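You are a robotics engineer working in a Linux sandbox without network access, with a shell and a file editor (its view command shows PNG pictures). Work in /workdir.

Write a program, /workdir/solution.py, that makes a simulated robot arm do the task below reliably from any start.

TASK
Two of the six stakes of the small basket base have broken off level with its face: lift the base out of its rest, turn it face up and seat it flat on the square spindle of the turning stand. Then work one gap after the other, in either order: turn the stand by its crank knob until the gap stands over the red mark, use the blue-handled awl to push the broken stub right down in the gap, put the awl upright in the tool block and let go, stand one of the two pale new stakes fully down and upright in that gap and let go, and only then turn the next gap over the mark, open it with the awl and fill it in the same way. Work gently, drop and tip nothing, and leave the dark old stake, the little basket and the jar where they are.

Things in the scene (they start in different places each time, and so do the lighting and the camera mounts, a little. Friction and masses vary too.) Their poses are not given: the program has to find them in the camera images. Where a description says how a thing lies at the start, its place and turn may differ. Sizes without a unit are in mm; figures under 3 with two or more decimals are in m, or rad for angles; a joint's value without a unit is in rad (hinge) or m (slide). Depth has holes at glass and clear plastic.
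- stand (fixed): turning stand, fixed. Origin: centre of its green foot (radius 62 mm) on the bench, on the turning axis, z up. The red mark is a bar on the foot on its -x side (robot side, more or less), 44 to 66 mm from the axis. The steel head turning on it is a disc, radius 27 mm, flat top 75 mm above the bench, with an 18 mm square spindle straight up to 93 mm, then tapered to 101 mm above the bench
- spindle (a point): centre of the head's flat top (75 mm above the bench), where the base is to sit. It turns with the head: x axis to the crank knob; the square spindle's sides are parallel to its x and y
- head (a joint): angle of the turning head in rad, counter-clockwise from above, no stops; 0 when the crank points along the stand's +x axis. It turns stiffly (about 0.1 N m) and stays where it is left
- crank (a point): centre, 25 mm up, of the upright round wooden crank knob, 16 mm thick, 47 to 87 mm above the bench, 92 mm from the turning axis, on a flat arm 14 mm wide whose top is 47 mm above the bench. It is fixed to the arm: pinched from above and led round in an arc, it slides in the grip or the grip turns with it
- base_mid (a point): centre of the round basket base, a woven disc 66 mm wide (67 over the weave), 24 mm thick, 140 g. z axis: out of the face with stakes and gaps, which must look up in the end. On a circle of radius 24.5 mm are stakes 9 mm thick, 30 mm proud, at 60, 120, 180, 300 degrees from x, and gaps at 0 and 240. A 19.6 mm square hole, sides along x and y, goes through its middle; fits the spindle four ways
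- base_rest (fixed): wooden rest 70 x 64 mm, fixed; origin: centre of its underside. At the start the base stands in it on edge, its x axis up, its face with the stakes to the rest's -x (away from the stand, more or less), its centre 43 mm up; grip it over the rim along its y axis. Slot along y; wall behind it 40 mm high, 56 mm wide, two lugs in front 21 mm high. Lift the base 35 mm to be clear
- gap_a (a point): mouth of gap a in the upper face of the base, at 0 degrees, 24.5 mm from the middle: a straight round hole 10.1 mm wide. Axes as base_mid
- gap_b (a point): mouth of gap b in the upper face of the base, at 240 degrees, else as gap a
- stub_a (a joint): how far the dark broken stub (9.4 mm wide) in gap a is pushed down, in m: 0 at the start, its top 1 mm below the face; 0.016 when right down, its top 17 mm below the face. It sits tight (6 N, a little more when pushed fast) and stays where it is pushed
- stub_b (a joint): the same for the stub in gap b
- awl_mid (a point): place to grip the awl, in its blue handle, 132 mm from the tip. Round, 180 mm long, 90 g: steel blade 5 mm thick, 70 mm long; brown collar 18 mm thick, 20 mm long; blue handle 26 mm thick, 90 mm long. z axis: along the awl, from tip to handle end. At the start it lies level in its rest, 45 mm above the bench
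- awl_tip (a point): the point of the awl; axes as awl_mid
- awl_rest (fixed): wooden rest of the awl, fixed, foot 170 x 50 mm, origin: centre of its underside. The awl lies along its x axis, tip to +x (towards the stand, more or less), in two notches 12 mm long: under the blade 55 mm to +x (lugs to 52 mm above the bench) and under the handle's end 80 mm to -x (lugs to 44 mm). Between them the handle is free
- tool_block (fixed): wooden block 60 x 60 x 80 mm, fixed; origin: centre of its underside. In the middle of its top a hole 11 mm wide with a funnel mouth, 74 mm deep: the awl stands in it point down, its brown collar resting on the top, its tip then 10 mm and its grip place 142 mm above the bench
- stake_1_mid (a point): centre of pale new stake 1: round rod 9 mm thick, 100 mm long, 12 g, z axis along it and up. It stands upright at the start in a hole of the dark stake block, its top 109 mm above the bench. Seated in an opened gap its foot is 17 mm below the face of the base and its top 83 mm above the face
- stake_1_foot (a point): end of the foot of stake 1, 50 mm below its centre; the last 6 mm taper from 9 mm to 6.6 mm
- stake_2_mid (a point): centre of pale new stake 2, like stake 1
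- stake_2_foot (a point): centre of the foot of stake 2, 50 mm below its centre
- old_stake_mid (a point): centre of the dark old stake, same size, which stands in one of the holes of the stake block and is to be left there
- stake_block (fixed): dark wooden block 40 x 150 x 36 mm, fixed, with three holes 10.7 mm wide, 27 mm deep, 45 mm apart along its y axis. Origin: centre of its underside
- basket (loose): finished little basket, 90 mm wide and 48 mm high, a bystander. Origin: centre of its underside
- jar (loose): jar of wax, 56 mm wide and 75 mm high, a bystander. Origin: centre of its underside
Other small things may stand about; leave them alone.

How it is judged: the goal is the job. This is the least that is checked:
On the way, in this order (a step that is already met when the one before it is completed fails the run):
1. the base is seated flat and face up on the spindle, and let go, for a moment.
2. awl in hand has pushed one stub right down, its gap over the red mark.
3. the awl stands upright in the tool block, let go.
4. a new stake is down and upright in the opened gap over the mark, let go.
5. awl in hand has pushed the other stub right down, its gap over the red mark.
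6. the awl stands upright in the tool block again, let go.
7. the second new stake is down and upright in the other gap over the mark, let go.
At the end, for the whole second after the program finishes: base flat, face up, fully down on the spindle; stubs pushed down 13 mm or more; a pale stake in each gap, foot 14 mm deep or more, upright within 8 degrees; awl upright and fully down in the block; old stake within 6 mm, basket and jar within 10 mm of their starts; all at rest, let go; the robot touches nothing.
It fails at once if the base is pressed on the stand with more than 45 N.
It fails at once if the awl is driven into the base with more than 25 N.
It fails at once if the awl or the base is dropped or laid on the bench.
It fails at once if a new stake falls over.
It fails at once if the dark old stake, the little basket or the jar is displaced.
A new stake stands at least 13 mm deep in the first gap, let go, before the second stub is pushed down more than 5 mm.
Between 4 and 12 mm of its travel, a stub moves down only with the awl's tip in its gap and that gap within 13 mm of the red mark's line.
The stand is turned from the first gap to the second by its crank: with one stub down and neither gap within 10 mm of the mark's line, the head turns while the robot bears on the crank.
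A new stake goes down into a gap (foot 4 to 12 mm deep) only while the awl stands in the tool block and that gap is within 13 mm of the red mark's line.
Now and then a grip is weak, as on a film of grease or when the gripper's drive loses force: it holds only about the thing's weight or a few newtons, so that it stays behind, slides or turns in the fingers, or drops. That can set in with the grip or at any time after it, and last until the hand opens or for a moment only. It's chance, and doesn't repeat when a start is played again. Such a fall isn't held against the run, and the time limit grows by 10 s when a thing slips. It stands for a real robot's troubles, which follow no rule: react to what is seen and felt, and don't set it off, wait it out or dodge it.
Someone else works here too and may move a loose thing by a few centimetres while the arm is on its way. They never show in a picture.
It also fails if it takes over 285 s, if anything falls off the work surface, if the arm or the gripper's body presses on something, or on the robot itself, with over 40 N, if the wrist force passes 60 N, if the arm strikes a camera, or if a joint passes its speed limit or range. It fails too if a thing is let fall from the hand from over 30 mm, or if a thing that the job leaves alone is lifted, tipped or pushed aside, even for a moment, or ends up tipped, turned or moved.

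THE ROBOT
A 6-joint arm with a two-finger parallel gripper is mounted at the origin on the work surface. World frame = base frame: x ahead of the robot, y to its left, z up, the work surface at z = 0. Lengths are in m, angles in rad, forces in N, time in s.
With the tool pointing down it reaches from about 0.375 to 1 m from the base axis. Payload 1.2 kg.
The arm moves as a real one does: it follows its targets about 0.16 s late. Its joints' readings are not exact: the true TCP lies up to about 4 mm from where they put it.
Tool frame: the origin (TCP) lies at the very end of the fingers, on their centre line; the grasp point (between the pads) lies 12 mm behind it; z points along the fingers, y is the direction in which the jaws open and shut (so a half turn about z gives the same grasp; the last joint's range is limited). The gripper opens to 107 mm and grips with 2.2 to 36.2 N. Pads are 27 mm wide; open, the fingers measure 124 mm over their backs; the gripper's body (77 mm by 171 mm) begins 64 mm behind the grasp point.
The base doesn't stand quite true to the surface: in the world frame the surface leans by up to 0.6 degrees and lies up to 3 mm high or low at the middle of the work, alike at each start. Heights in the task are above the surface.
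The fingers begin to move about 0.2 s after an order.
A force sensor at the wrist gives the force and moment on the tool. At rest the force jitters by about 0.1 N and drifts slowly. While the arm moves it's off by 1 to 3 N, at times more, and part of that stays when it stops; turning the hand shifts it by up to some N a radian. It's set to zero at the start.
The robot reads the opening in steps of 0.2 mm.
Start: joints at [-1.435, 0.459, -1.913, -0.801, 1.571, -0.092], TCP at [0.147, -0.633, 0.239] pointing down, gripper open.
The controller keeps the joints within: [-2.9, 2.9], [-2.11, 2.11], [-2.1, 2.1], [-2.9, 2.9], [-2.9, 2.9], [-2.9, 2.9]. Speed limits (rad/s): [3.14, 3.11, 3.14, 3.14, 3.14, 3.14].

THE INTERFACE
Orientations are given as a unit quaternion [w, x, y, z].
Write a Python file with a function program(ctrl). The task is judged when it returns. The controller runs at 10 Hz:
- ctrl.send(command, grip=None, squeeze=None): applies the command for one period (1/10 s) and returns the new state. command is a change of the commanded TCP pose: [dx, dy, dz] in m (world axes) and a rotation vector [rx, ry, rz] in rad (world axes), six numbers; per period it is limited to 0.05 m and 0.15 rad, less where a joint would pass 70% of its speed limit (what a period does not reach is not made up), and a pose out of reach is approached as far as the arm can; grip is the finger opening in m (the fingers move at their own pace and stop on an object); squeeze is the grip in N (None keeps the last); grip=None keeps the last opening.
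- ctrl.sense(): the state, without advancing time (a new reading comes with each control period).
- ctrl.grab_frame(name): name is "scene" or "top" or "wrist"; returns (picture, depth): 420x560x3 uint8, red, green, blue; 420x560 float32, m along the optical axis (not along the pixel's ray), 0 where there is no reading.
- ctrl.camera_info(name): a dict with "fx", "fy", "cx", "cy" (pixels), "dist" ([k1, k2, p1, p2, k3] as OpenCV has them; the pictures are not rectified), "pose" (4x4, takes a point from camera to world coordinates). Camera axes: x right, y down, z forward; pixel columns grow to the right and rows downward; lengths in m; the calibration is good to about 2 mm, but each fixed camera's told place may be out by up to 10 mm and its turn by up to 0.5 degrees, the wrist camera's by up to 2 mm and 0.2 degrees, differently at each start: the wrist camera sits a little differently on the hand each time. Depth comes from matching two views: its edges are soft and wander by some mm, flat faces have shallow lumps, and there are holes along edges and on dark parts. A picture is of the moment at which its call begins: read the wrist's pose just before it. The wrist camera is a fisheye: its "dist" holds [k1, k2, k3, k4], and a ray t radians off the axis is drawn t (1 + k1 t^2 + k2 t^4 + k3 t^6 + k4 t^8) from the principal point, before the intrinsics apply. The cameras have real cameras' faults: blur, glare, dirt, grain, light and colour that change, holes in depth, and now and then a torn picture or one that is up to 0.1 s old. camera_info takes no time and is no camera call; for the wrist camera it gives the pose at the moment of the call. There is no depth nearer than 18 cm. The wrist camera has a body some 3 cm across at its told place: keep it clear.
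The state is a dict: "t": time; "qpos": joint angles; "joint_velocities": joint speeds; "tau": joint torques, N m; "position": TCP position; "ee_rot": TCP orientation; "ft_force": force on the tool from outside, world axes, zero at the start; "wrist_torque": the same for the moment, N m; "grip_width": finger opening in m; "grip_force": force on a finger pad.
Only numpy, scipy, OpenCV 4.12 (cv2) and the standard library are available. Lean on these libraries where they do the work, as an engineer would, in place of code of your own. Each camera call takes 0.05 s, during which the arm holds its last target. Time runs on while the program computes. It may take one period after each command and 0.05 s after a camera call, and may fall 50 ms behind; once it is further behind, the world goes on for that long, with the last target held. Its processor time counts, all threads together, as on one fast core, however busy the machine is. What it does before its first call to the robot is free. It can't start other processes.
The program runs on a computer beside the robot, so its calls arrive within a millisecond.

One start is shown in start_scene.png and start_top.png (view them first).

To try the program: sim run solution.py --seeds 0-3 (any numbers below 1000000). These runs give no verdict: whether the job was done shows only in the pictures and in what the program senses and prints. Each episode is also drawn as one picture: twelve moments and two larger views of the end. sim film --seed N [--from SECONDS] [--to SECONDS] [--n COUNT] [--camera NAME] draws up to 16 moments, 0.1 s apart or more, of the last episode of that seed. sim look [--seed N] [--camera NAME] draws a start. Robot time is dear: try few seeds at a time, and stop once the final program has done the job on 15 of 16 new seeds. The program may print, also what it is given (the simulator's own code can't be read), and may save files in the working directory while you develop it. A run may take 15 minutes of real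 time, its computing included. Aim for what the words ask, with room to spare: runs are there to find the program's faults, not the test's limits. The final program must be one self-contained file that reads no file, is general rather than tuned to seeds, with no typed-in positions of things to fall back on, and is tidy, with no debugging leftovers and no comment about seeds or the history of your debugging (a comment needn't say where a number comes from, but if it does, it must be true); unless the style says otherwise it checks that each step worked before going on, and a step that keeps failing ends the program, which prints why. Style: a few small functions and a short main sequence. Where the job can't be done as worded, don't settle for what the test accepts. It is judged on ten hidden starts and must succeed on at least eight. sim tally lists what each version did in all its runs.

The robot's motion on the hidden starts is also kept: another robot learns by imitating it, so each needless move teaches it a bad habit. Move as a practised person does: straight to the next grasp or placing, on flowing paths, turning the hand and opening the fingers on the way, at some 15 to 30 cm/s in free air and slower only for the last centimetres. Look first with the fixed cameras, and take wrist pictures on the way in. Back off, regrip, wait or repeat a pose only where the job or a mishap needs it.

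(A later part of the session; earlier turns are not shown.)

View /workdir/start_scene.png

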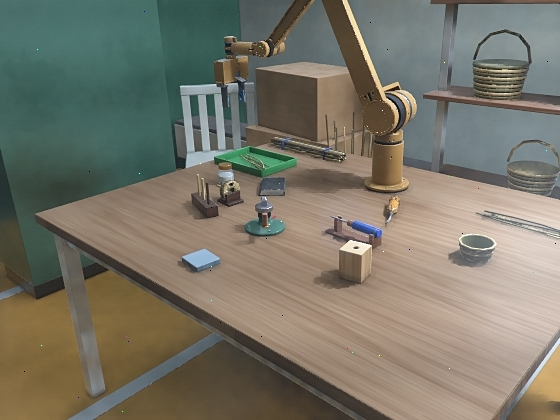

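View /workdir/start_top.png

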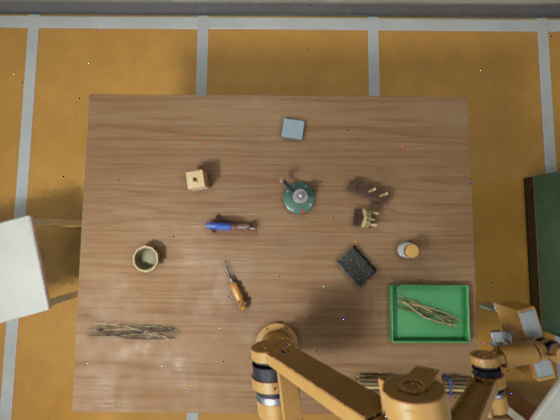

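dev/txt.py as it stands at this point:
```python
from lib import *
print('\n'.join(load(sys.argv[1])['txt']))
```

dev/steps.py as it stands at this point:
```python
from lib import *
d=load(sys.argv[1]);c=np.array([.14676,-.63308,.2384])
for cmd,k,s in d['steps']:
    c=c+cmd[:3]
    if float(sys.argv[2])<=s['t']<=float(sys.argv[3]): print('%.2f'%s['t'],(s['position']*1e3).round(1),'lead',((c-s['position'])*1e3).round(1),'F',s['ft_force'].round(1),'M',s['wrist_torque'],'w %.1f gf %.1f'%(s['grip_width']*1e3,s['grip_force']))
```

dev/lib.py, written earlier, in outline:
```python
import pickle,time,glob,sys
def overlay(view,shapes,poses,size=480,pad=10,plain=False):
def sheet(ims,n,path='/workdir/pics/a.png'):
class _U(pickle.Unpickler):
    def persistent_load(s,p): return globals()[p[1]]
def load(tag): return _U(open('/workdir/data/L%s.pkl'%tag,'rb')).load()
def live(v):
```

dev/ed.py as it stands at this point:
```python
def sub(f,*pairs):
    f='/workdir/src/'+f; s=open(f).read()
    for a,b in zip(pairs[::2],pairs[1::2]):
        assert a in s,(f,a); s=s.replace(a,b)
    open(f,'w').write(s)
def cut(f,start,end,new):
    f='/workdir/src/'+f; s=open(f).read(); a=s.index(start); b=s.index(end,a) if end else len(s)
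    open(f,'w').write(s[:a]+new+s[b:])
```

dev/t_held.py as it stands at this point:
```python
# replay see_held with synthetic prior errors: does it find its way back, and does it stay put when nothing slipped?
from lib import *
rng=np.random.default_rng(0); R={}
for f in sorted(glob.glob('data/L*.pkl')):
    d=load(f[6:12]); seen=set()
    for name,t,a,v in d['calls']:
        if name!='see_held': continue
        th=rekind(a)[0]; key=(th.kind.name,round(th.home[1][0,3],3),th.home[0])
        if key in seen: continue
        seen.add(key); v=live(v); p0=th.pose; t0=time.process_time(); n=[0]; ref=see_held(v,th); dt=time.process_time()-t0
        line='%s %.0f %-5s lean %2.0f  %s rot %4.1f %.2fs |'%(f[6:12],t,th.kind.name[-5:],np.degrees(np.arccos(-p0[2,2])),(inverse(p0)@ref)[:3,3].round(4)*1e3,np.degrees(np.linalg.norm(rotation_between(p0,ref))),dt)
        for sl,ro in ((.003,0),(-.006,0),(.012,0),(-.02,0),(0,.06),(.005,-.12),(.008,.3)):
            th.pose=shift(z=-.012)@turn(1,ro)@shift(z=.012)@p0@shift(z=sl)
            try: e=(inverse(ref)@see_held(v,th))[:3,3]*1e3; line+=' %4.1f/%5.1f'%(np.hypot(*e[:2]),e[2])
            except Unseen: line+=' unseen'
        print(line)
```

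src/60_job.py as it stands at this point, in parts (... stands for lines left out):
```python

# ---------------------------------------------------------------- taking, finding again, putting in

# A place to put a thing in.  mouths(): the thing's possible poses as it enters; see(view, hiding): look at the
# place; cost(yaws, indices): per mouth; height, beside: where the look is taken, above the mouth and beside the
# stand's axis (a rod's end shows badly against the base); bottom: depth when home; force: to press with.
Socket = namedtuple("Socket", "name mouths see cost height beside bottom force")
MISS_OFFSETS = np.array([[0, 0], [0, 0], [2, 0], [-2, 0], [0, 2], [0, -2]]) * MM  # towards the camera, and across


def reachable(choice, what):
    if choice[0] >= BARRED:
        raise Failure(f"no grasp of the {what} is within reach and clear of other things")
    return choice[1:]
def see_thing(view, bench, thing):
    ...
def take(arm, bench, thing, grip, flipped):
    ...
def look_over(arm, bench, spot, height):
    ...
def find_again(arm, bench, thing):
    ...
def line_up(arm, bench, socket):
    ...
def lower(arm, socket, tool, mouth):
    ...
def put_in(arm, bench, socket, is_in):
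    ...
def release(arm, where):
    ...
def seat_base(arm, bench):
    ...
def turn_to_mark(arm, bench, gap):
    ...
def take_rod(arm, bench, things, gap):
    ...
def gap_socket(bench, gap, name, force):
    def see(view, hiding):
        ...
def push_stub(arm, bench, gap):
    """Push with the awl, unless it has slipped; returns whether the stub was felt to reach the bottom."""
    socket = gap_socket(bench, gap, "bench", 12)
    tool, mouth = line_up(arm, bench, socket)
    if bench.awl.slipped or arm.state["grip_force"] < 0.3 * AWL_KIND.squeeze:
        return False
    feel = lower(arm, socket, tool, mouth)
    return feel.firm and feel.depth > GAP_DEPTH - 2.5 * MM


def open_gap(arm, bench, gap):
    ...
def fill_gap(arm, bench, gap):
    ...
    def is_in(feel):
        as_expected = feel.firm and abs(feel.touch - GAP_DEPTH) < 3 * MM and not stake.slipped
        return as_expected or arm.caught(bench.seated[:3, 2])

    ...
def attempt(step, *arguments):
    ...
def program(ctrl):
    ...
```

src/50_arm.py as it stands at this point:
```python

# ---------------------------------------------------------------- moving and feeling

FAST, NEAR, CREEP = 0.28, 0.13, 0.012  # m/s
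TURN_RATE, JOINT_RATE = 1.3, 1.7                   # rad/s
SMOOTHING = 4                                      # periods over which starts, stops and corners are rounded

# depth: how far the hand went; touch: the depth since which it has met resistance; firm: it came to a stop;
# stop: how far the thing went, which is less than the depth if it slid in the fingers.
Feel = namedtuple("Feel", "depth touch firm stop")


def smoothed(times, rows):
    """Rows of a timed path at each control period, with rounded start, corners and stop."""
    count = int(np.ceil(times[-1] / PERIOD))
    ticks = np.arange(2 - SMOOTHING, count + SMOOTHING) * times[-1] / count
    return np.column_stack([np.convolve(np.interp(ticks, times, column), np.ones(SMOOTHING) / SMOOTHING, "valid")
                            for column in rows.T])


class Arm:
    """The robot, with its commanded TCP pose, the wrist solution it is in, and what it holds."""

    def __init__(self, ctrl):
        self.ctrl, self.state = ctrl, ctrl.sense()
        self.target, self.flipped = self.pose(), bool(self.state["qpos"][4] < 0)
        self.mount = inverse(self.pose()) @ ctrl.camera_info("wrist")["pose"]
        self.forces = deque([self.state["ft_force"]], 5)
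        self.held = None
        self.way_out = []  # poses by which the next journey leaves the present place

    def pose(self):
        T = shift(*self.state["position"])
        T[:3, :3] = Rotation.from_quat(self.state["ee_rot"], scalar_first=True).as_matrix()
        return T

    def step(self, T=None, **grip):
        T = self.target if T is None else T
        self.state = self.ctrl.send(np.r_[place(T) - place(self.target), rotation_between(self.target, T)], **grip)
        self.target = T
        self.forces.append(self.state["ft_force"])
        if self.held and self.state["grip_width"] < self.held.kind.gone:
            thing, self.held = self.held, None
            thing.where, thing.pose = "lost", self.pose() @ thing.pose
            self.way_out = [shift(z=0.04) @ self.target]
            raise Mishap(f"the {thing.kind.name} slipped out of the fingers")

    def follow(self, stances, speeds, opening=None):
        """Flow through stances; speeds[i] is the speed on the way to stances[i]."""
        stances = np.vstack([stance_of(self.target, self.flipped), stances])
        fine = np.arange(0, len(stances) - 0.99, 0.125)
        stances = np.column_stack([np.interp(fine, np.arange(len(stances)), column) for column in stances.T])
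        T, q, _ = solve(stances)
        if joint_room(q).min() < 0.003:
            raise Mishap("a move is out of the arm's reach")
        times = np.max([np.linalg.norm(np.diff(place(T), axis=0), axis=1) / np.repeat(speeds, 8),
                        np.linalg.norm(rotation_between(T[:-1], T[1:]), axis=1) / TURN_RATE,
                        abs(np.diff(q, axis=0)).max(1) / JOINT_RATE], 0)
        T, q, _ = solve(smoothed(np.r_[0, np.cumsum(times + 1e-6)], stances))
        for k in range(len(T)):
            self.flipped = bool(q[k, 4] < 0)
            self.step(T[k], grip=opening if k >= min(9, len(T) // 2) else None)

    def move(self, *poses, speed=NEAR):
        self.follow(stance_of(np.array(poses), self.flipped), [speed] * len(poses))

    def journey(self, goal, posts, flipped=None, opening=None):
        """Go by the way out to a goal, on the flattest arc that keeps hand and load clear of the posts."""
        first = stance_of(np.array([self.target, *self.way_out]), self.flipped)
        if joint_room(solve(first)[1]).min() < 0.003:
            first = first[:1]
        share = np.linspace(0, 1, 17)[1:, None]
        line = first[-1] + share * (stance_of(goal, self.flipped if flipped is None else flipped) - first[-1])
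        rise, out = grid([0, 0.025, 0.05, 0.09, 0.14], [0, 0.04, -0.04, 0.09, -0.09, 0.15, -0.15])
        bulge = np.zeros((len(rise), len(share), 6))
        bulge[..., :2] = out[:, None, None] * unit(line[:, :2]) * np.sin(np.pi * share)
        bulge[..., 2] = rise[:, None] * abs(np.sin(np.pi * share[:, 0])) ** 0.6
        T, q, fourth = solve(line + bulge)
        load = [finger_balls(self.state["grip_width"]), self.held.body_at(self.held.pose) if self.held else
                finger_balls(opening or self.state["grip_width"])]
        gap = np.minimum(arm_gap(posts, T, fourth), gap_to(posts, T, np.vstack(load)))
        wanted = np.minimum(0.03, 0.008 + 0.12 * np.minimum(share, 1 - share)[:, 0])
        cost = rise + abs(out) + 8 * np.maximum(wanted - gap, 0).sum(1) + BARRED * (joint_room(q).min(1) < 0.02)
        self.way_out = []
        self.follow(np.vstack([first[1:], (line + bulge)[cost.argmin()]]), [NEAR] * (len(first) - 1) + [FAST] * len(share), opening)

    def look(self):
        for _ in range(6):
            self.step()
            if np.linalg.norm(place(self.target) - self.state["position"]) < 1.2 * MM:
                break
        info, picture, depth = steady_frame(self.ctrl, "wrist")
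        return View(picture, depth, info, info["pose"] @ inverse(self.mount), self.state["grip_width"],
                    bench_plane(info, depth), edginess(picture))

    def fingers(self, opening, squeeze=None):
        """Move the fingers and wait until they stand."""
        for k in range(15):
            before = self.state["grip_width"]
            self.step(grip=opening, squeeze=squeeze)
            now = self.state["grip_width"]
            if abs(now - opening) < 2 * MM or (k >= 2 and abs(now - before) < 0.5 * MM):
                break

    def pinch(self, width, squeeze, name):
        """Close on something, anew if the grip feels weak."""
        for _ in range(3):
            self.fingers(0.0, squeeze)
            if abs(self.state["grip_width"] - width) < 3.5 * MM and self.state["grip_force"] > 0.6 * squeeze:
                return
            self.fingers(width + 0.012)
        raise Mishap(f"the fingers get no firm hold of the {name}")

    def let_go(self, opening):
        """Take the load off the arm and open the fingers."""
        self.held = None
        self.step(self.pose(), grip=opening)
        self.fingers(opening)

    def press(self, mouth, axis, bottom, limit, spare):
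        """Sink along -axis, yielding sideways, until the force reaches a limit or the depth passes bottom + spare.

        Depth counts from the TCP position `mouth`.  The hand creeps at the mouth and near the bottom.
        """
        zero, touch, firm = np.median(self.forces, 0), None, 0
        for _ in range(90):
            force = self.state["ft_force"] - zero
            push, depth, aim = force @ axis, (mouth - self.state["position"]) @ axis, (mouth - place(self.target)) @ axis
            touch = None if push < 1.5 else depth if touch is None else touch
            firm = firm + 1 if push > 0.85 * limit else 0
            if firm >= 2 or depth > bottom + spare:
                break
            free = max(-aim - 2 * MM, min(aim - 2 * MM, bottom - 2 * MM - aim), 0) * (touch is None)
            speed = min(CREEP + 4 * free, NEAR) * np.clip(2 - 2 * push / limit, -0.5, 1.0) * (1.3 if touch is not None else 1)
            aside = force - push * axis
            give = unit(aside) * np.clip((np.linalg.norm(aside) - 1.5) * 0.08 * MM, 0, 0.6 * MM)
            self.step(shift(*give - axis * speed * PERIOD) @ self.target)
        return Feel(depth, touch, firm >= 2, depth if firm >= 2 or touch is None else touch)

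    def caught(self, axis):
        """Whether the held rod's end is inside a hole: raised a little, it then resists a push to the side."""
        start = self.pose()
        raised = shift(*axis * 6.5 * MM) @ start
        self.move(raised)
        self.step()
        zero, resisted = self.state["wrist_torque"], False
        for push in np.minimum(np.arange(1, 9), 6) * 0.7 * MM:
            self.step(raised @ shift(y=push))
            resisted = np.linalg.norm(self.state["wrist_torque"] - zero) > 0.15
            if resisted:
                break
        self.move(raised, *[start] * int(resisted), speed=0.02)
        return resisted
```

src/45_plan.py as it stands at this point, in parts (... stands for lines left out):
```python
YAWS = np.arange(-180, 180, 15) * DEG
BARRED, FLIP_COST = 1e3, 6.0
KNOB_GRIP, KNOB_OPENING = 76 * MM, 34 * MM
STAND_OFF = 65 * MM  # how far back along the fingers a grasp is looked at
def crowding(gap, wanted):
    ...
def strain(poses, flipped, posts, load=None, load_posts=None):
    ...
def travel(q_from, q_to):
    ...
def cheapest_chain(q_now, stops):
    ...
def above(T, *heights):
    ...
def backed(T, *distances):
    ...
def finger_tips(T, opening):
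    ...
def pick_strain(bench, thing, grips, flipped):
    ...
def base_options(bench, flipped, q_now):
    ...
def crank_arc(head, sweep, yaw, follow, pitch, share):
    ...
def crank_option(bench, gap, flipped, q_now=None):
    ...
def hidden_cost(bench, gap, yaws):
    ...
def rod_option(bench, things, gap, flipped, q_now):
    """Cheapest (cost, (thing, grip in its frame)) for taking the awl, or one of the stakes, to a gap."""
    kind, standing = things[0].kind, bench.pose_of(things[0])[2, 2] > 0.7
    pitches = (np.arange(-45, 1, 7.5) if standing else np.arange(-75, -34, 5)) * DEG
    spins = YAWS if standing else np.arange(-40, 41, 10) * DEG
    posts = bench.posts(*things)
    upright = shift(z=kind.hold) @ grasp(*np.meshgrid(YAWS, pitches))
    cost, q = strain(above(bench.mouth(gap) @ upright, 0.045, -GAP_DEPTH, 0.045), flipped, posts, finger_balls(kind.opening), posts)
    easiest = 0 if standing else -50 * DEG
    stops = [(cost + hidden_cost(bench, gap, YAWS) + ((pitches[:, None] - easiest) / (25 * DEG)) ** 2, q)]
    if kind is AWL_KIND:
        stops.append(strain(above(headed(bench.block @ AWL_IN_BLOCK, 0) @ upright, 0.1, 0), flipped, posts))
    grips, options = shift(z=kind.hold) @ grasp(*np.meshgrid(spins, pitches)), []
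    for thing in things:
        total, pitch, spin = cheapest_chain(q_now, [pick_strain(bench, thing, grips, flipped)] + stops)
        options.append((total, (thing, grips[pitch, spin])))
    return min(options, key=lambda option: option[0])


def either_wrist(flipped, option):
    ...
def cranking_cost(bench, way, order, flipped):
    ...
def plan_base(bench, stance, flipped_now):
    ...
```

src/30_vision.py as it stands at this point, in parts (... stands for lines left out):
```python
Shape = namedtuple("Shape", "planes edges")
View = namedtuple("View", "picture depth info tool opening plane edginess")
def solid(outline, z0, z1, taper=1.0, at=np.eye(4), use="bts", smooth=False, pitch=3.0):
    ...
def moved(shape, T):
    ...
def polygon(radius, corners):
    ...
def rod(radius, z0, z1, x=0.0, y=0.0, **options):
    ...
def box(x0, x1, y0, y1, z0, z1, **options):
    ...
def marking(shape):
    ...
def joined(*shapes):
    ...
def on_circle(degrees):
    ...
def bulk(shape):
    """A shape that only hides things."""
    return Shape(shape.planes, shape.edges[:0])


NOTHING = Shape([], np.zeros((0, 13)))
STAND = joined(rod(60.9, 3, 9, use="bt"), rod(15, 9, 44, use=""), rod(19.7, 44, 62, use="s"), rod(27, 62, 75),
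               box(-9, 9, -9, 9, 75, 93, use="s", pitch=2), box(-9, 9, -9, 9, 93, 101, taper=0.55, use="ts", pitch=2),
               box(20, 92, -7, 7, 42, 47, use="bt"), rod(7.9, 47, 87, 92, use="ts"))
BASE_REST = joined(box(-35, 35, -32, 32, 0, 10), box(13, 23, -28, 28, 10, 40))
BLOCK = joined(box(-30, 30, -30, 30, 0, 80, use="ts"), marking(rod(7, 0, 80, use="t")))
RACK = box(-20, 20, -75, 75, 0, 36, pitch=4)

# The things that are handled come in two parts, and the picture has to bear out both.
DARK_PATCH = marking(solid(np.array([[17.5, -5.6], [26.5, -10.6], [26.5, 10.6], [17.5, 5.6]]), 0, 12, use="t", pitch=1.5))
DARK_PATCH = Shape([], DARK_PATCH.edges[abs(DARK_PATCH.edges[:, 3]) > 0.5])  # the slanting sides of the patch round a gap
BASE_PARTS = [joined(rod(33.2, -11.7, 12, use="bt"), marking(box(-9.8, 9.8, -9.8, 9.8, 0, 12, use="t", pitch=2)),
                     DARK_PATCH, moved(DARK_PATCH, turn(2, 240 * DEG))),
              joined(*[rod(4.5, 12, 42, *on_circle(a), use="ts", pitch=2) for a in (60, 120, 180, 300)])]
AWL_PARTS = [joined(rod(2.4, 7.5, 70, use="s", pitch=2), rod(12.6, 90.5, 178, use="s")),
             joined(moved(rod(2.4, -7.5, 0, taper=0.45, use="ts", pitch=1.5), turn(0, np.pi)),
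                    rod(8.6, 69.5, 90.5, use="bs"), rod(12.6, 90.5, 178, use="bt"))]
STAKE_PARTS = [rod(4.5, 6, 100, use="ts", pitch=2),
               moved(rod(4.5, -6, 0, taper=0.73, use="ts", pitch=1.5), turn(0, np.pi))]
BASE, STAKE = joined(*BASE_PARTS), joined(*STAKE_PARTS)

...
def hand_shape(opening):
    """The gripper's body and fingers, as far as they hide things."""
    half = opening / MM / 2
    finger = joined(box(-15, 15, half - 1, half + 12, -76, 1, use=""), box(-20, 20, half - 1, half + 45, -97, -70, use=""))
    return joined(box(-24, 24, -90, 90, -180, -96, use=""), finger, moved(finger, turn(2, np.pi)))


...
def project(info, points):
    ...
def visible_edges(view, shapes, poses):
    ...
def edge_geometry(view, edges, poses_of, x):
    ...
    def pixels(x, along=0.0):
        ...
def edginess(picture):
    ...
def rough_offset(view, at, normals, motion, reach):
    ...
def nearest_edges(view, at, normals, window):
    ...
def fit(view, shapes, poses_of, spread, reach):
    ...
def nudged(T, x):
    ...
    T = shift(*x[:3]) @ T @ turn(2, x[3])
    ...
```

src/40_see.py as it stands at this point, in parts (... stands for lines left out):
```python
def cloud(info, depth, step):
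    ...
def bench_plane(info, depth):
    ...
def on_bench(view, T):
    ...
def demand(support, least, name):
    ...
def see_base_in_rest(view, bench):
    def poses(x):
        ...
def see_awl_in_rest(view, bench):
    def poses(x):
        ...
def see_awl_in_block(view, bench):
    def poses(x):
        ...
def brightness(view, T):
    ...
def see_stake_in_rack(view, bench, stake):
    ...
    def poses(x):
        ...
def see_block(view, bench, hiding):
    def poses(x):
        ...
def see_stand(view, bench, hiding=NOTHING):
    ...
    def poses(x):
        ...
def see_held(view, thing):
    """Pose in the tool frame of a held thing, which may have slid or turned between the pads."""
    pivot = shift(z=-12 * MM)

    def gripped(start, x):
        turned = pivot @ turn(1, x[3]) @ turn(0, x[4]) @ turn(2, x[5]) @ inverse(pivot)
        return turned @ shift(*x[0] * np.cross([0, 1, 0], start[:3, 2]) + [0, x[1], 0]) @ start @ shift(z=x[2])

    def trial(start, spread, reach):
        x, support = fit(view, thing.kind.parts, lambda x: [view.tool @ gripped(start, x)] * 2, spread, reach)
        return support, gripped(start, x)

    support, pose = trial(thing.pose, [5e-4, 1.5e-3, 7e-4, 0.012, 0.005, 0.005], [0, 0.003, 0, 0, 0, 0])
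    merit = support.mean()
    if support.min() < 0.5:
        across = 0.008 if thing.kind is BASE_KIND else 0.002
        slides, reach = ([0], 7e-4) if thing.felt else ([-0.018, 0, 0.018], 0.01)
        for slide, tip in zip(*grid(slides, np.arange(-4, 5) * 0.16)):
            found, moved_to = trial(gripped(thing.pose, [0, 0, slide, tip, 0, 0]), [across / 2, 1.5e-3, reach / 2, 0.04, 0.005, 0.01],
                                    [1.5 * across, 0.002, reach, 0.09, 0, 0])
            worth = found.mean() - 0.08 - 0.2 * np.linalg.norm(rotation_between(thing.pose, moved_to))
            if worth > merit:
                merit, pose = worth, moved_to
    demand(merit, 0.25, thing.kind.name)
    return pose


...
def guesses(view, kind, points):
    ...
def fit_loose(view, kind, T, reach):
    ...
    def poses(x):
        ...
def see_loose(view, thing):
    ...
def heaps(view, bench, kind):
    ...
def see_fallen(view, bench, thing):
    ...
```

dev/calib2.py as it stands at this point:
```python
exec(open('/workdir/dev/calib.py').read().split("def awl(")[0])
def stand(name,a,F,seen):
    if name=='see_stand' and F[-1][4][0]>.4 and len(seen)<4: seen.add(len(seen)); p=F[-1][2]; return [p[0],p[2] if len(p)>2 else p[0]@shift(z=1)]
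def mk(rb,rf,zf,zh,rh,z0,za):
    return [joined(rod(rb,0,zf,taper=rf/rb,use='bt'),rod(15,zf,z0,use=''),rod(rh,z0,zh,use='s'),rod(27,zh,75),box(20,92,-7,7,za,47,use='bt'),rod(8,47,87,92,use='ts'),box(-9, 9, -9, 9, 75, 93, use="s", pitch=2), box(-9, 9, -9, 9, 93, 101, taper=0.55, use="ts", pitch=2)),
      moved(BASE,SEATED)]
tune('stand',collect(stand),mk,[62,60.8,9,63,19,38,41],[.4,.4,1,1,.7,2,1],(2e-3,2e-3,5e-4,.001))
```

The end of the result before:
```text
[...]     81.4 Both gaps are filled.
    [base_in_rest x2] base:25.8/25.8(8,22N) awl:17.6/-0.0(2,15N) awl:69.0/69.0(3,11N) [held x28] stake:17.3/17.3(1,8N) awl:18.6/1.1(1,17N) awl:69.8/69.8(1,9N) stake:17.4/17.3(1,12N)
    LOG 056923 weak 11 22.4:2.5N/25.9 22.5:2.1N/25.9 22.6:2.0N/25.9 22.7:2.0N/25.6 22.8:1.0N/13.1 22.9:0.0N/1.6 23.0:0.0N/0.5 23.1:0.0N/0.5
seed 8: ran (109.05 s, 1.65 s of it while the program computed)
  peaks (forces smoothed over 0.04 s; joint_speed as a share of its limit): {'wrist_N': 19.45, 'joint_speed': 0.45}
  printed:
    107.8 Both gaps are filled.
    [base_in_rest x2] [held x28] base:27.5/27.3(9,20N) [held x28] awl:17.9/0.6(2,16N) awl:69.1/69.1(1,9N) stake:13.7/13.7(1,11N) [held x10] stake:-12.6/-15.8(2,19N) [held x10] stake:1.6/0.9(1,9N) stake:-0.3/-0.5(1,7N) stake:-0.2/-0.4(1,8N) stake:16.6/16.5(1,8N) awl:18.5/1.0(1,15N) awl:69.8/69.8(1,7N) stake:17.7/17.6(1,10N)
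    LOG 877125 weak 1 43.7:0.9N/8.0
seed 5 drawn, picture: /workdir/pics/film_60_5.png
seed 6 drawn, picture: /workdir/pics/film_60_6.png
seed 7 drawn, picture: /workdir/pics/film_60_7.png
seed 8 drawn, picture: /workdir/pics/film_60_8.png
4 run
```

```bash
cd /workdir; export OMP_NUM_THREADS=1; python3 dev/txt.py 682869 | cut -c1-120 | sed -n '1,6p;22,48p'; python3 dev/txt.py 877125 | cut -c1-120 | sed -n '1,40p'; python3 dev/steps.py 877125 46.8 50.6 | cut -c1-120;  python3 - <<'E'
import sys;sys.path.insert(0,'dev')
from lib import *
ims=[]
for tag,lo,hi in (('682869',55,75),('877125',40,54)):
  d=load(tag)
  for f in d['fits']:
    if lo<f[5]<hi and len(f[3])==6 and len(f[1])==2: im=overlay(f[0],f[1],f[2],480,pad=14); cv2.putText(im,'%.1f'%f[5],(3,14),0,.5,(255,255,255),2); ims.append(im)
sheet(ims[:12],4)
E
```

View /workdir/pics/a.png

```text
3.4   see_stand [-3.78 -2.58  0.03 53.1   0.    0.    0.  ] [0.73 0.   0.  ]
3.4   see_base_in_rest [ 1.97  5.66  0.08 37.96  0.13  0.05 -1.88 -0.63 -0.34] [0.43 0.59 0.67]
3.4   see_base_in_rest [-3.78 -2.58  0.03 53.1   0.    0.    0.  ] [0.73 0.   0.  ]
7.9   see_held [ 0.15  1.63  0.53 -1.39  0.46 -0.31] [0.59 0.44]
7.9   see_held [ -3.66   1.7    1.06 -66.28   0.33   3.73] [0.48 0.6 ]
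7.9   see_stand [-3.81 -1.65  0.22 -7.61  0.    0.    0.  ] [0.5 0.  0. ]
56.4   see_held [-0.26  1.48 -0.16  7.21 -1.03 -0.03] [0.77 0.53]
56.4   see_stand [  0.46   1.02   0.09 -31.22  -0.12  -0.2    0.57] [0.69 0.73 0.  ]
59.5 press awl:13.1/-4.4(4,15N)
61.9   see_held [-0.22 -0.04 -0.19  3.34  0.17 -0.04] [0.9  0.57]
61.9   see_block [ 0.15  0.11  0.03 15.97] [0.77 0.  ]
64.6 press awl:64.6/64.5(3,12N)
65.0 open_gap: the awl slipped in the fingers, or missed, and the stub is not down
66.3   see_awl_in_block [ 0.05 -0.06  0.04  1.45  2.12  0.11 -2.29  1.93] [0.58 0.64 0.7 ]
69.9   see_held [-0.03  0.56 -0.13 -3.83  1.98 -0.01] [0.73 0.43]
69.9   see_held [ -1.14   0.44 -12.04   0.69   3.37  -0.06] [0.8 0.6]
69.9   see_stand [ 0.08 -0.14  0.08  2.56 -0.14 -0.15 -4.19] [0.65 0.74 0.  ]
71.9   see_held [-0.17  0.31 -0.16 -2.5   3.28 -0.01] [0.91 0.6 ]
71.9   see_block [ 0.   -0.02  0.03 -0.93] [0.72 0.  ]
74.5 press awl:65.0/65.0(4,11N)
75.0 open_gap: the awl slipped in the fingers, or missed, and the stub is not down
76.2   see_awl_in_block [-0.01  0.06  0.04  0.85  2.15  0.07 -0.29  2.42] [0.61 0.68 0.68]
79.9   see_held [ 0.02  0.58 -0.04 -3.8   2.3  -0.  ] [0.7  0.49]
79.9   see_held [ -1.05   0.2  -10.67   6.02   2.91  -0.04] [0.74 0.52]
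79.9   see_stand [-0.04  0.19  0.07  0.25 -0.14 -0.15 -1.08] [0.64 0.75 0.  ]
83.7 press awl:18.8/17.7(4,13N)
86.1   see_held [-0.01  0.74  0.06 -0.27  2.9   0.03] [0.86 0.49]
86.1   see_held [ -1.21   0.25 -12.52   5.19   2.29  -0.02] [0.92 0.55]
86.1   see_block [ 0.03 -0.    0.03  0.44] [0.72 0.  ]
89.5 press awl:70.3/70.3(3,10N)
92.9   see_stake_in_rack [ 1.85  2.    0.08  4.58 -1.37  1.9 ] [0.53 0.77 0.61]
96.5   see_held [-0.01  1.51  0.07 -0.73  0.    0.02] [0.77 0.81]
96.5   see_stand [ 1.09 -0.07 -0.06  6.43 -0.24  0.04 -6.71] [0.62 0.7  0.  ]
5.7   see_stand [-2.74 -5.8  -0.07 -4.77  0.    0.    0.  ] [0.78 0.   0.  ]
5.7   see_base_in_rest [  0.18   5.44  -0.27 -75.88   0.51   0.17   1.32  -6.38  -0.47] [0.43 0.7  0.76]
5.7   see_base_in_rest [-2.74 -5.8  -0.07 -4.77  0.    0.    0.  ] [0.78 0.   0.  ]
10.5   see_held [ 0.23  0.42 -0.01  6.33 -0.61  0.48] [0.34 0.69]
10.5   see_held [  6.93   0.73  -0.09 157.77  -0.36  -0.77] [0.76 0.85]
10.5   see_stand [-2.65  5.06  0.03 -6.41  0.    0.    0.  ] [0.7 0.  0. ]
14.7 press base:27.5/27.3(9,20N)
17.9   see_stand [ -0.4   -0.64  -0.16   9.61   0.26  -0.3  -31.49] [0.66 0.81 0.  ]
22.4   see_awl_in_rest [-4.21 -4.27 -0.04 -2.82] [0.64 0.72]
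26.4   see_held [-0.08  0.77 -0.12  0.81  0.16 -0.22] [0.71 0.48]
26.4   see_held [-0.29  0.76 -0.51 54.34 -1.74 12.44] [0.76 0.56]
26.4   see_stand [-1.26  2.1  -0.05 20.89  0.13 -0.05 -3.71] [0.7  0.84 0.  ]
30.0 press awl:17.9/0.6(2,16N)
32.4   see_held [-0.09  0.07  0.05  1.66 -0.08  0.32] [0.82 0.76]
32.4   see_block [ -6.67  -1.46  -0.27 -73.48] [0.86 0.  ]
35.5 press awl:69.1/69.1(1,9N)
39.3   see_stake_in_rack [-2.47  3.87 -0.19 -6.66  0.42 -3.96] [0.71 0.73 0.67 0.95]
43.4   see_held [ 0.02 -0.38 -0.01 -1.56  0.67 -0.13] [0.84 0.83]
43.4   see_stand [  4.4   -2.43  -0.21 -11.52  -0.09  -0.02   8.34] [0.67 0.79 0.  ]
46.2 press stake:13.7/13.7(1,11N)
49.5   see_held [ 0.03 -0.03  0.01 -0.22 -0.34  0.02] [0.91 0.33]
49.5   see_held [  0.27  -1.08   0.01 -44.89   2.07  -2.38] [0.76 0.85]
49.5   see_stand [-0.49 -0.85 -0.15 -5.15 -0.14 -0.05 34.66] [0.62 0.83 0.  ]
51.0 press stake:-12.6/-15.8(2,19N)
54.0   see_held [ 0.01  0.38 -0.05 -0.38 -0.68  0.18] [0.62 0.39]
54.0   see_held [-0.04  1.27  0.   31.42 -1.67  0.39] [0.88 0.85]
54.0   see_stand [-0.02  0.33 -0.19  0.   -0.14 -0.1   3.49] [0.68 0.83 0.  ]
56.2 press stake:1.6/0.9(1,9N)
59.4   see_held [-0.13 -0.19 -0.15  5.19 -0.32  0.01] [0.76 0.92]
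59.4   see_stand [ 0.11 -0.95 -0.14  1.46 -0.17 -0.04 -3.43] [0.61 0.84 0.  ]
61.2 press stake:-0.3/-0.5(1,7N)
64.3   see_held [ 0.   -0.04  0.    0.56 -0.39  0.04] [0.79 0.91]
64.3   see_stand [ 0.02 -0.   -0.15  1.56 -0.16 -0.08  5.08] [0.63 0.82 0.  ]
66.2 press stake:-0.2/-0.4(1,8N)
69.3   see_held [ 0.03 -0.01  0.04 -0.19 -0.41  0.05] [0.78 0.91]
69.3   see_stand [ 0.    0.06 -0.15  0.78 -0.17 -0.09 -2.79] [0.66 0.83 0.  ]
72.0 press stake:16.6/16.5(1,8N)
76.7   see_stand [-1.84  0.72  0.02  0.07 -0.05 -0.06 15.72] [0.61 0.55 0.  ]
83.0   see_awl_in_block [ 1.16 -1.84 -0.07 -9.37  1.46  1.55 -0.87  2.51] [0.78 0.96 0.71]
86.7   see_held [ 0.06 -0.18  0.13  1.95 -0.34  0.08] [0.88 0.76]
46.88 [554.2  69.3 162.3] lead [ 0.6  1.8 -0.2] F [-0.   1.6 -0. ] M [0.02 0.1  0.02] w 7.8 gf 12.0
46.98 [554.3  69.9 162.5] lead [ 0.6  1.8 -0.3] F [ 0.3  1.5 -0.1] M [0.01 0.11 0.02] w 7.8 gf 12.0
47.08 [554.3  70.6 162.6] lead [ 0.6  1.8 -0.4] F [ 0.   1.3 -0.2] M [0.   0.1  0.02] w 7.8 gf 12.0
47.18 [554.4  71.3 162.7] lead [ 0.5  1.9 -0.5] F [0.2 1.  0.2] M [-0.03  0.11  0.02] w 7.8 gf 12.0
47.28 [554.4  72.  162.8] lead [ 0.5  1.8 -0.6] F [-0.1  0.8 -0.4] M [-0.03  0.1   0.02] w 7.8 gf 12.0
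47.38 [554.5  72.7 162.9] lead [ 0.4  1.2 -0.7] F [ 0.3  1.3 -0.4] M [-0.02  0.1   0.02] w 7.8 gf 12.0
47.48 [554.5  73.  162.9] lead [ 0.4  0.8 -0.8] F [ 0.1  1.1 -0. ] M [-0.03  0.11  0.01] w 7.8 gf 12.0
47.58 [554.5  73.  163. ] lead [ 0.4  0.4 -0.8] F [-0.1  1.1 -0.4] M [-0.03  0.1   0.02] w 7.8 gf 12.0
47.68 [554.5  73.  162.9] lead [ 0.4 -0.3 -0.7] F [ 0.3  1.2 -0.4] M [-0.02  0.09  0.01] w 7.8 gf 12.0
47.78 [554.5  72.8 162.8] lead [ 0.4 -1.  -0.6] F [ 0.2  1.4 -0.1] M [0.02 0.1  0.02] w 7.8 gf 12.0
47.88 [554.6  71.8 162.8] lead [ 0.3 -1.2 -0.6] F [-0.1  1.5 -0.1] M [0.01 0.1  0.03] w 7.8 gf 12.0
47.98 [554.5  70.7 162.7] lead [ 0.4 -0.8 -0.5] F [-0.2  1.9 -0.3] M [0.05 0.1  0.03] w 7.8 gf 12.0
48.08 [554.4  69.8 162.5] lead [ 0.5 -0.1 -0.3] F [ 0.   1.7 -0.3] M [0.06 0.09 0.03] w 7.8 gf 12.0
48.18 [554.4  69.2 162.4] lead [0.5 0.5 2.9] F [ 0.3  1.6 -0. ] M [0.06 0.09 0.03] w 7.8 gf 12.0
48.28 [554.   69.  163.6] lead [1.  0.7 7.9] F [ 0.   1.3 -0.7] M [0.1  0.07 0.03] w 7.8 gf 12.0
48.38 [554.   68.9 168.6] lead [ 1.2  0.8 12.2] F [-0.2  1.6  0.3] M [0.05 0.08 0.01] w 7.8 gf 12.0
48.48 [554.4  68.9 177. ] lead [ 1.1  0.8 16.3] F [ 0.3  1.5 -0.5] M [0.01 0.12 0.03] w 7.8 gf 12.0
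48.58 [554.7  68.8 188.2] lead [ 0.2 -1.4 19.1] F [-0.   0.7  0.4] M [0.03 0.11 0.02] w 7.8 gf 12.0
48.68 [554.6  67.2 201. ] lead [-1.4 -6.4 14.7] F [ 1.1  1.4 -0.8] M [0.03 0.1  0.03] w 7.8 gf 12.0
48.78 [553.5  62.6 211.2] lead [ -2.9 -10.5   3.5] F [0.2 1.6 0.7] M [0.03 0.13 0.02] w 7.8 gf 12.0
48.88 [552.   55.3 215.2] lead [ -3.9 -11.9  -4.5] F [-0.6  1.1  0.1] M [0.02 0.1  0.02] w 7.8 gf 12.0
48.98 [549.4  47.1 213.4] lead [ -3.1  -9.9 -11.5] F [0.1 0.8 0. ] M [0.02 0.1  0.02] w 7.8 gf 12.0
49.08 [547.5  40.  208.2] lead [ -1.8  -5.  -12.5] F [0.7 0.6 0.3] M [0.   0.1  0.02] w 7.8 gf 12.0
49.18 [546.2  35.9 201.8] lead [-0.5 -0.9 -6.1] F [ 0.4  1.2 -0.8] M [0.02 0.11 0.01] w 7.8 gf 12.0
49.28 [545.5  34.6 197.9] lead [ 0.2  0.4 -2.2] F [ 0.   1.7 -0.3] M [0.02 0.1  0.03] w 7.8 gf 12.0
49.38 [545.3  34.5 196.8] lead [ 0.3  0.5 -1.1] F [ 0.4  1.8 -0. ] M [0.03 0.1  0.03] w 7.8 gf 12.0
49.48 [545.3  34.4 196.6] lead [ 0.4  0.6 -0.9] F [ 0.4  1.8 -0.1] M [0.03 0.1  0.02] w 7.8 gf 12.0
49.85 [545.3  34.3 196. ] lead [ 1.1  3.  -0.4] F [ 0.2  1.5 -0.1] M [0.02 0.1  0.03] w 7.8 gf 12.0
49.95 [545.7  35.2 195.3] lead [2.1 6.6 0.4] F [ 0.1  1.1 -0.2] M [0.03 0.1  0.02] w 7.8 gf 12.0
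50.05 [546.8  38.7 195. ] lead [ 3.2 10.   0.8] F [ 0.8  0.7 -0.2] M [0.01 0.11 0.01] w 7.8 gf 12.0
50.15 [548.6  44.7 195.3] lead [ 4.  12.5 -0.2] F [0.5 1.2 0.3] M [0.03 0.13 0.01] w 7.8 gf 12.0
50.25 [550.9  52.5 195.4] lead [ 3.6 11.  -3.3] F [-0.1  2.   0. ] M [0.05 0.14 0.02] w 7.8 gf 12.0
50.35 [552.9  59.7 193.8] lead [ 2.8  7.8 -7.2] F [0.3 1.8 1. ] M [0.06 0.15 0.03] w 7.8 gf 12.0
50.45 [554.4  64.7 189.9] lead [ 1.8  4.4 -8.8] F [0.4 1.4 0.6] M [0.07 0.16 0.03] w 7.8 gf 12.0
50.55 [555.3  67.4 185.1] lead [ 0.9  1.8 -8.8] F [-0.   2.4 -0.3] M [0.06 0.18 0.01] w 7.8 gf 12.0
```

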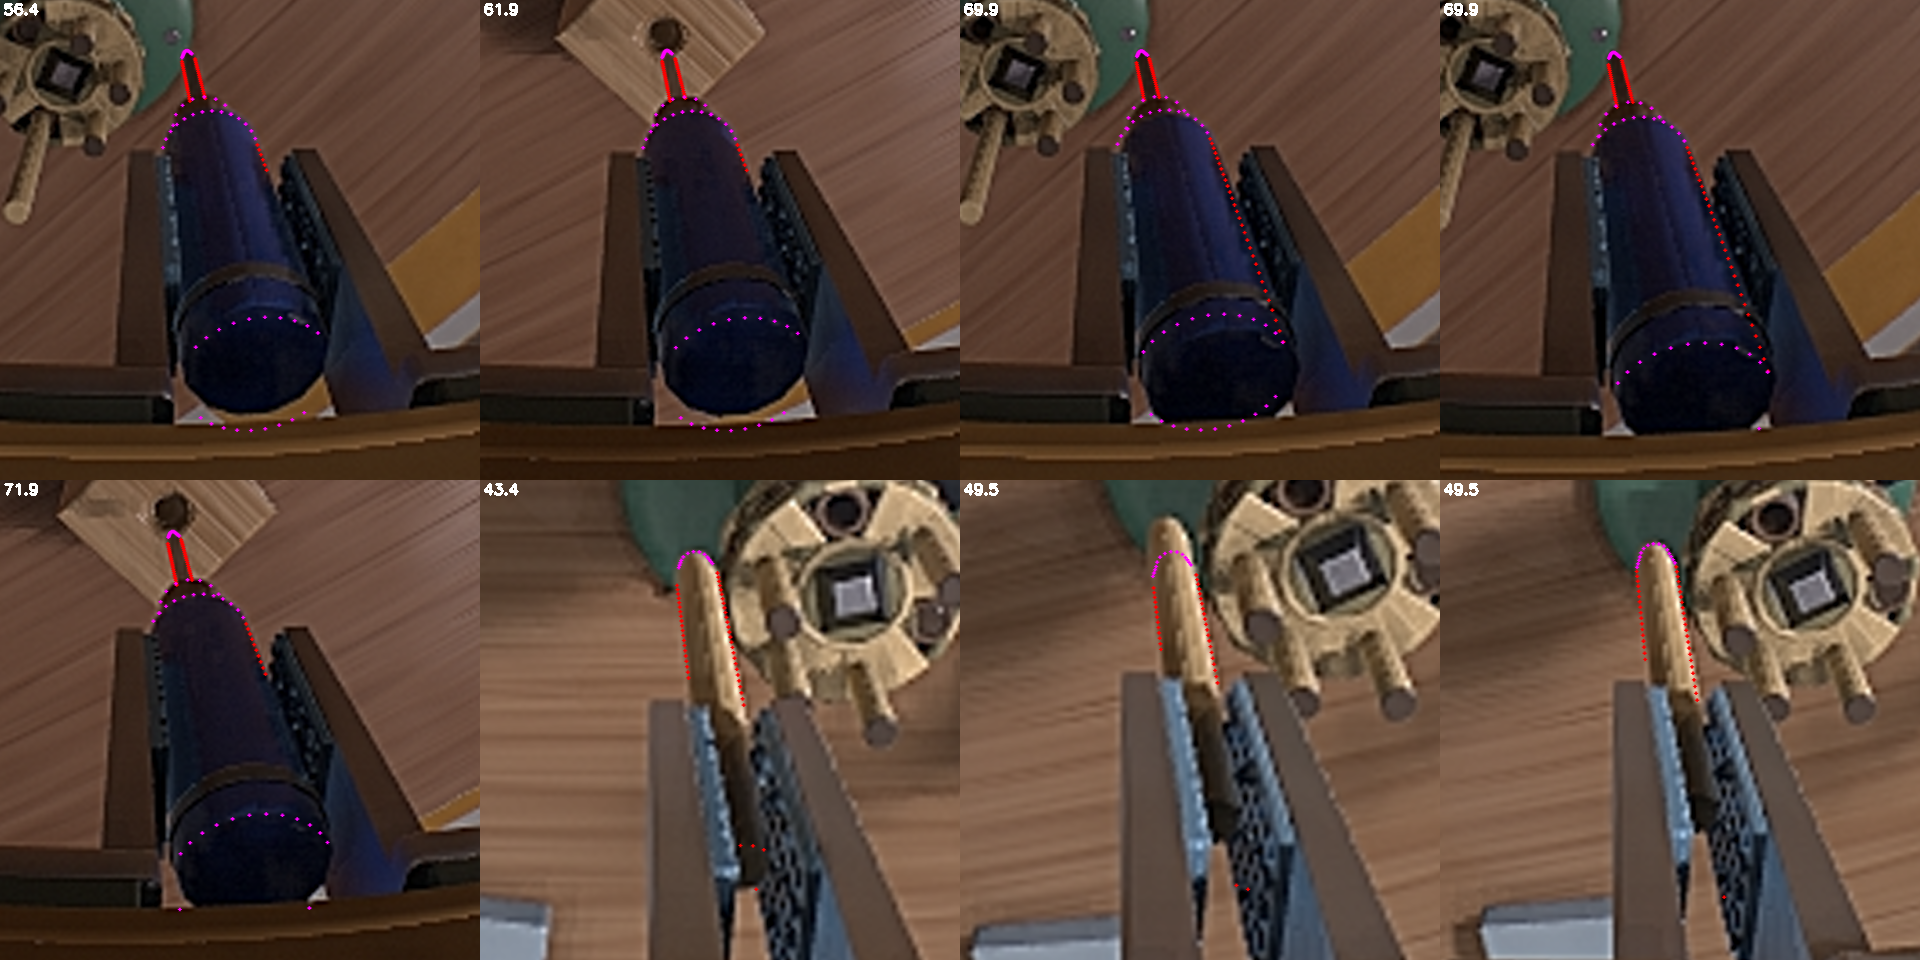

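```bash
cd /workdir/dev; export OMP_NUM_THREADS=1; python3 - <<'E'
from ed import *
sub('60_job.py','return feel.firm and feel.depth > GAP_DEPTH - 2.5 * MM','return feel.firm and max(feel.depth, feel.depth - feel.touch) > GAP_DEPTH - 2.5 * MM',
'''feel.firm and abs(feel.touch - GAP_DEPTH) < 3 * MM and not stake.slipped
        return as_expected or arm.caught(bench.seated[:3, 2])''','''feel.firm and feel.touch > 10 * MM and not stake.slipped
        return as_expected or arm.caught(bench.seated[:3, 2], (bench.seated @ turn(2, gap))[:3, 0])''','[[0, 0], [0, 0], [2, 0]','[[0, 0], [0, 0], [0, 0], [2, 0]')
sub('50_arm.py','def caught(self, axis)','def caught(self, axis, side)','np.minimum(np.arange(1, 9), 6) * 0.7 * MM','np.minimum(np.arange(1, 9), 6) * 0.8 * MM','raised @ shift(y=push)','shift(*push * side) @ raised','> 0.15\n','> 0.12\n')
sub('45_plan.py','easiest = 0 if standing else -50 * DEG','easiest = (-50 if not standing else -30 if kind is AWL_KIND else 0) * DEG  # a leaning camera sees a slip better')
sub('30_vision.py','half - 1, half + 12','half + 0.3, half + 12','''rod(12.6, 90.5, 178, use="bt"))]''','''rod(12.6, 90.5, 178.5, use="bt"), BAND)]''','AWL_PARTS =','''BAND = rod(12.7, 166, 170, use="bt")  # round the awl's handle
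BAND.edges[:, 9:12] = BAND.edges[:, 6:9]
AWL_PARTS =''')
cut('40_see.py','    support, pose = trial(thing.pose','    demand(merit','''    is_base, give = thing.kind is BASE_KIND, 5e-4 if thing.felt else 2.5e-3
    support, pose = trial(thing.pose, [1.5e-3 if is_base else 4e-4, 1.5e-3, give, 0.02 if is_base or thing.felt else 0.006, 0.005, 0.005],
                          [0, 0.003, give, 0, 0, 0])
    merit = support.mean()
    if support.min() < 0.45:
        across, reach = 0.012 if is_base else 0.002, 5e-4 if thing.felt else 0.01
        for slide, tip in zip(*grid([0] if thing.felt else [-0.018, 0, 0.018], np.arange(-4, 5) * 0.14)):
            start = gripped(thing.pose, [0, 0, slide, tip, 0, 0])
            turning = 0.01 if tip == 0 and not (is_base or thing.felt) else 0.05
            found, moved_to = trial(start, [across / 2, 1.5e-3, reach, turning, 0.005, 0.01], [across, 0.002, reach, 2 * turning, 0, 0])
            worth = found.mean() - 0.08 - 0.15 * min(np.linalg.norm(rotation_between(thing.pose, moved_to)) / 0.3, 1) * (not is_base)
            if worth > merit:
                merit, pose = worth, moved_to
''')
E
cat >> calib.py <<'E'
E
cat > calib3.py <<'E'
exec(open('/workdir/dev/calib.py').read().split("def awl(")[0])
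def awl(name,a,F,seen):
    if name in('see_awl_in_rest','see_awl_in_block'): return F[0][2][-1]
    if name=='see_held' and a[0].kind.name=='awl' and not seen: seen.add(1); return F[0][2][0]
def mk(r,a,b,ze,re):
    B=rod(r,a,b,use='bt');B.edges[:,9:12]=B.edges[:,6:9]
    return [joined(AWL_PARTS[0],moved(rod(2.4,-7.5,0,taper=.45,use='ts',pitch=1.5),turn(0,np.pi)),rod(8.6,69.5,90.5,use='bs'),rod(12.6,90.5,175,use='b'),rod(re,175,ze,use='t'),B)]
tune('awl',collect(awl),mk,[12.7,167,171,178.5,12.4],[.2,.7,.7,.7,.4],(1e-3,1e-3,5e-4,.001))
E
cd ..; python3 dev/calib3.py; sed -i 's/for sl,ro in (.*):/for sl,ro in ((.003,0),(.006,0),(.012,0),(.02,0),(-.01,0),(0,.06),(.005,-.12),(.008,.3)):/' dev/t_held.py; python3 dev/t_held.py | sort -k3,3
```

```text
awl 15 0.489
[ 13.3  167.   171.35 178.15  12.4 ] 0.502
056923 28 awl   lean 50  [ 0.2 -0.2 -0.2] rot  0.1 0.02s |  0.1/  0.1  0.0/  4.0  0.2/  0.1  0.2/  0.0  0.2/  0.0  0.0/  0.0  0.3/  0.1  0.1/  0.1
056923 61 awl   lean 15  [-0.1  0.5  0.6] rot  0.2 0.02s |  0.0/  0.2  0.1/  0.4  0.3/  0.3  0.2/  0.1  0.2/  0.1  0.3/  0.1  0.5/ -0.5  0.5/ -0.5
224507 23 awl   lean 50  [ 0.5 -1.4 -0. ] rot  0.3 0.01s |  0.0/  0.1  0.3/  0.1  0.4/  0.1  0.1/  0.1  0.3/  0.1  7.1/  0.7  0.6/  0.1  0.6/  0.1
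224507 53 awl   lean  0  [-0.1 -1.2  0.4] rot  0.2 0.02s |  0.1/  0.4  0.5/  2.2  0.0/ -0.4  0.0/ -0.1  0.3/ -0.8  7.9/ -0.7  0.0/ -0.8  0.1/ -0.4
682869 26 awl   lean 50  [ 0.5 -1.3 -0.5] rot  0.1 0.01s |  0.0/  0.0  0.3/  4.1  1.2/  0.0  0.3/  0.0  1.2/  0.0  0.6/  0.0  0.9/  0.0  1.2/  0.1
682869 56 awl   lean  0  [ 1.1  1.5 -2.8] rot  0.1 0.02s |  0.7/ -2.6  0.7/ -2.6  0.7/ -2.8  0.7/ -2.5  0.7/ -2.6  0.8/ -2.6  0.7/ -2.7  0.7/ -2.6
682869 70 awl   lean  0  [0.3 0.2 2. ] rot  0.5 0.01s |  0.2/  1.0  0.2/  1.3  0.4/  1.7  0.4/  1.6  0.4/  1.7  0.1/  2.0  0.3/  1.7  0.3/  1.8
877125 26 awl   lean 70  [ 0.  -0.7 -0. ] rot  0.1 0.01s |  0.0/  0.7  0.1/ -0.1  1.0/  0.7  0.5/  0.1  0.6/  0.2  7.5/  0.7 14.8/  0.5  1.6/  0.6
877125 87 awl   lean 15  [ 0.1 -0.1  0.1] rot  0.3 0.01s |  0.0/  0.2  0.2/  0.5  0.1/  0.3  0.0/ -0.3  0.0/  0.1  0.1/  0.3  0.0/ -0.5  0.0/  0.0
056923 10 base  lean 75  [ 0.4 -0.6 -0.7] rot  0.3 0.02s |  0.1/  0.0  0.1/ -0.0  0.1/ -0.0  0.2/ -0.0  0.1/ -0.0  0.2/ -0.0  1.5/  4.4  0.1/ -0.0
224507 8 base  lean 45  [ 0.6 -1.6  0.4] rot  0.3 0.02s |  0.0/  0.0  0.0/  3.6  0.0/  0.0  0.0/  0.0  0.5/ -7.7  0.1/ -0.5  1.8/  1.5  0.1/  0.0
682869 8 base  lean 45  [-1.1 -1.8 -0.5] rot  0.6 0.50s |  1.0/  1.6  5.0/  3.8  5.1/  1.8  2.6/  1.3  5.2/  3.8  1.8/  1.2  5.0/  3.8  4.6/  1.7
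877125 10 base  lean 45  [-2.  -0.4  1.1] rot  0.5 0.02s |  0.1/  0.0  1.1/  2.2  1.0/ -0.0  5.4/ -1.1  5.0/ -1.1  1.3/  0.1  0.9/  1.7  5.3/ -1.1
056923 43 stake lean  0  [-0.3  0.3 -0.5] rot  0.0 0.34s |  0.1/  1.6  0.1/  4.3  8.3/ 23.7  0.1/ 20.7  0.2/  0.3  4.3/ 10.4  9.6/  5.2 10.0/ 27.1
056923 77 stake lean  7  [ 0.6  0.5 -0.1] rot  0.1 0.01s |  0.1/  0.4  0.1/ -0.0  0.1/  0.2  0.0/ 19.1  0.1/  0.0  4.1/  8.5 10.3/  4.1  4.3/  9.6
224507 38 stake lean 22  [-1.2 -0.7  0.1] rot  0.0 0.01s |  0.1/  0.4  0.6/ -1.1  0.5/ -1.0  0.1/ 19.1  0.6/ -1.1  4.2/  5.1  9.7/  3.1  1.4/ -0.8
224507 68 stake lean 22  [-0.3 -1.5  0.9] rot  0.1 0.01s |  0.2/  0.6  0.5/  2.8  0.7/  0.0  0.3/ 18.6  0.5/ -0.5  1.9/ -2.0 10.8/-14.2  4.7/ -6.0
682869 42 stake lean  7  [-0.2 -1.4  0.4] rot  0.1 0.01s |  0.1/  0.3  0.4/  0.5  0.4/  0.6  0.3/  0.4  0.4/  0.5  5.1/-10.9  9.8/  3.4  5.8/-13.0
682869 96 stake lean  0  [1.4 0.5 1. ] rot  0.0 0.01s |  0.1/  0.7  0.3/  2.6  0.5/  1.1  0.3/  0.7  0.4/  1.0  4.0/ 10.4  2.6/ -8.6  4.2/ 10.6
877125 103 stake lean 15  [-0.  -0.4 -0.4] rot  0.1 0.01s |  0.2/  1.0  0.3/  3.3  0.8/  0.1  0.1/ -0.1  0.8/  0.0  4.5/  8.7  0.2/ -0.0  3.1/  6.6
877125 43 stake lean  8  [-0.1 -0.5 -0.7] rot  0.1 0.01s |  0.3/  1.9  0.4/ -0.6  0.4/ -0.4  0.1/ 21.3  0.4/ -0.5  4.1/  7.9  9.4/  5.2  8.2/-17.8
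```

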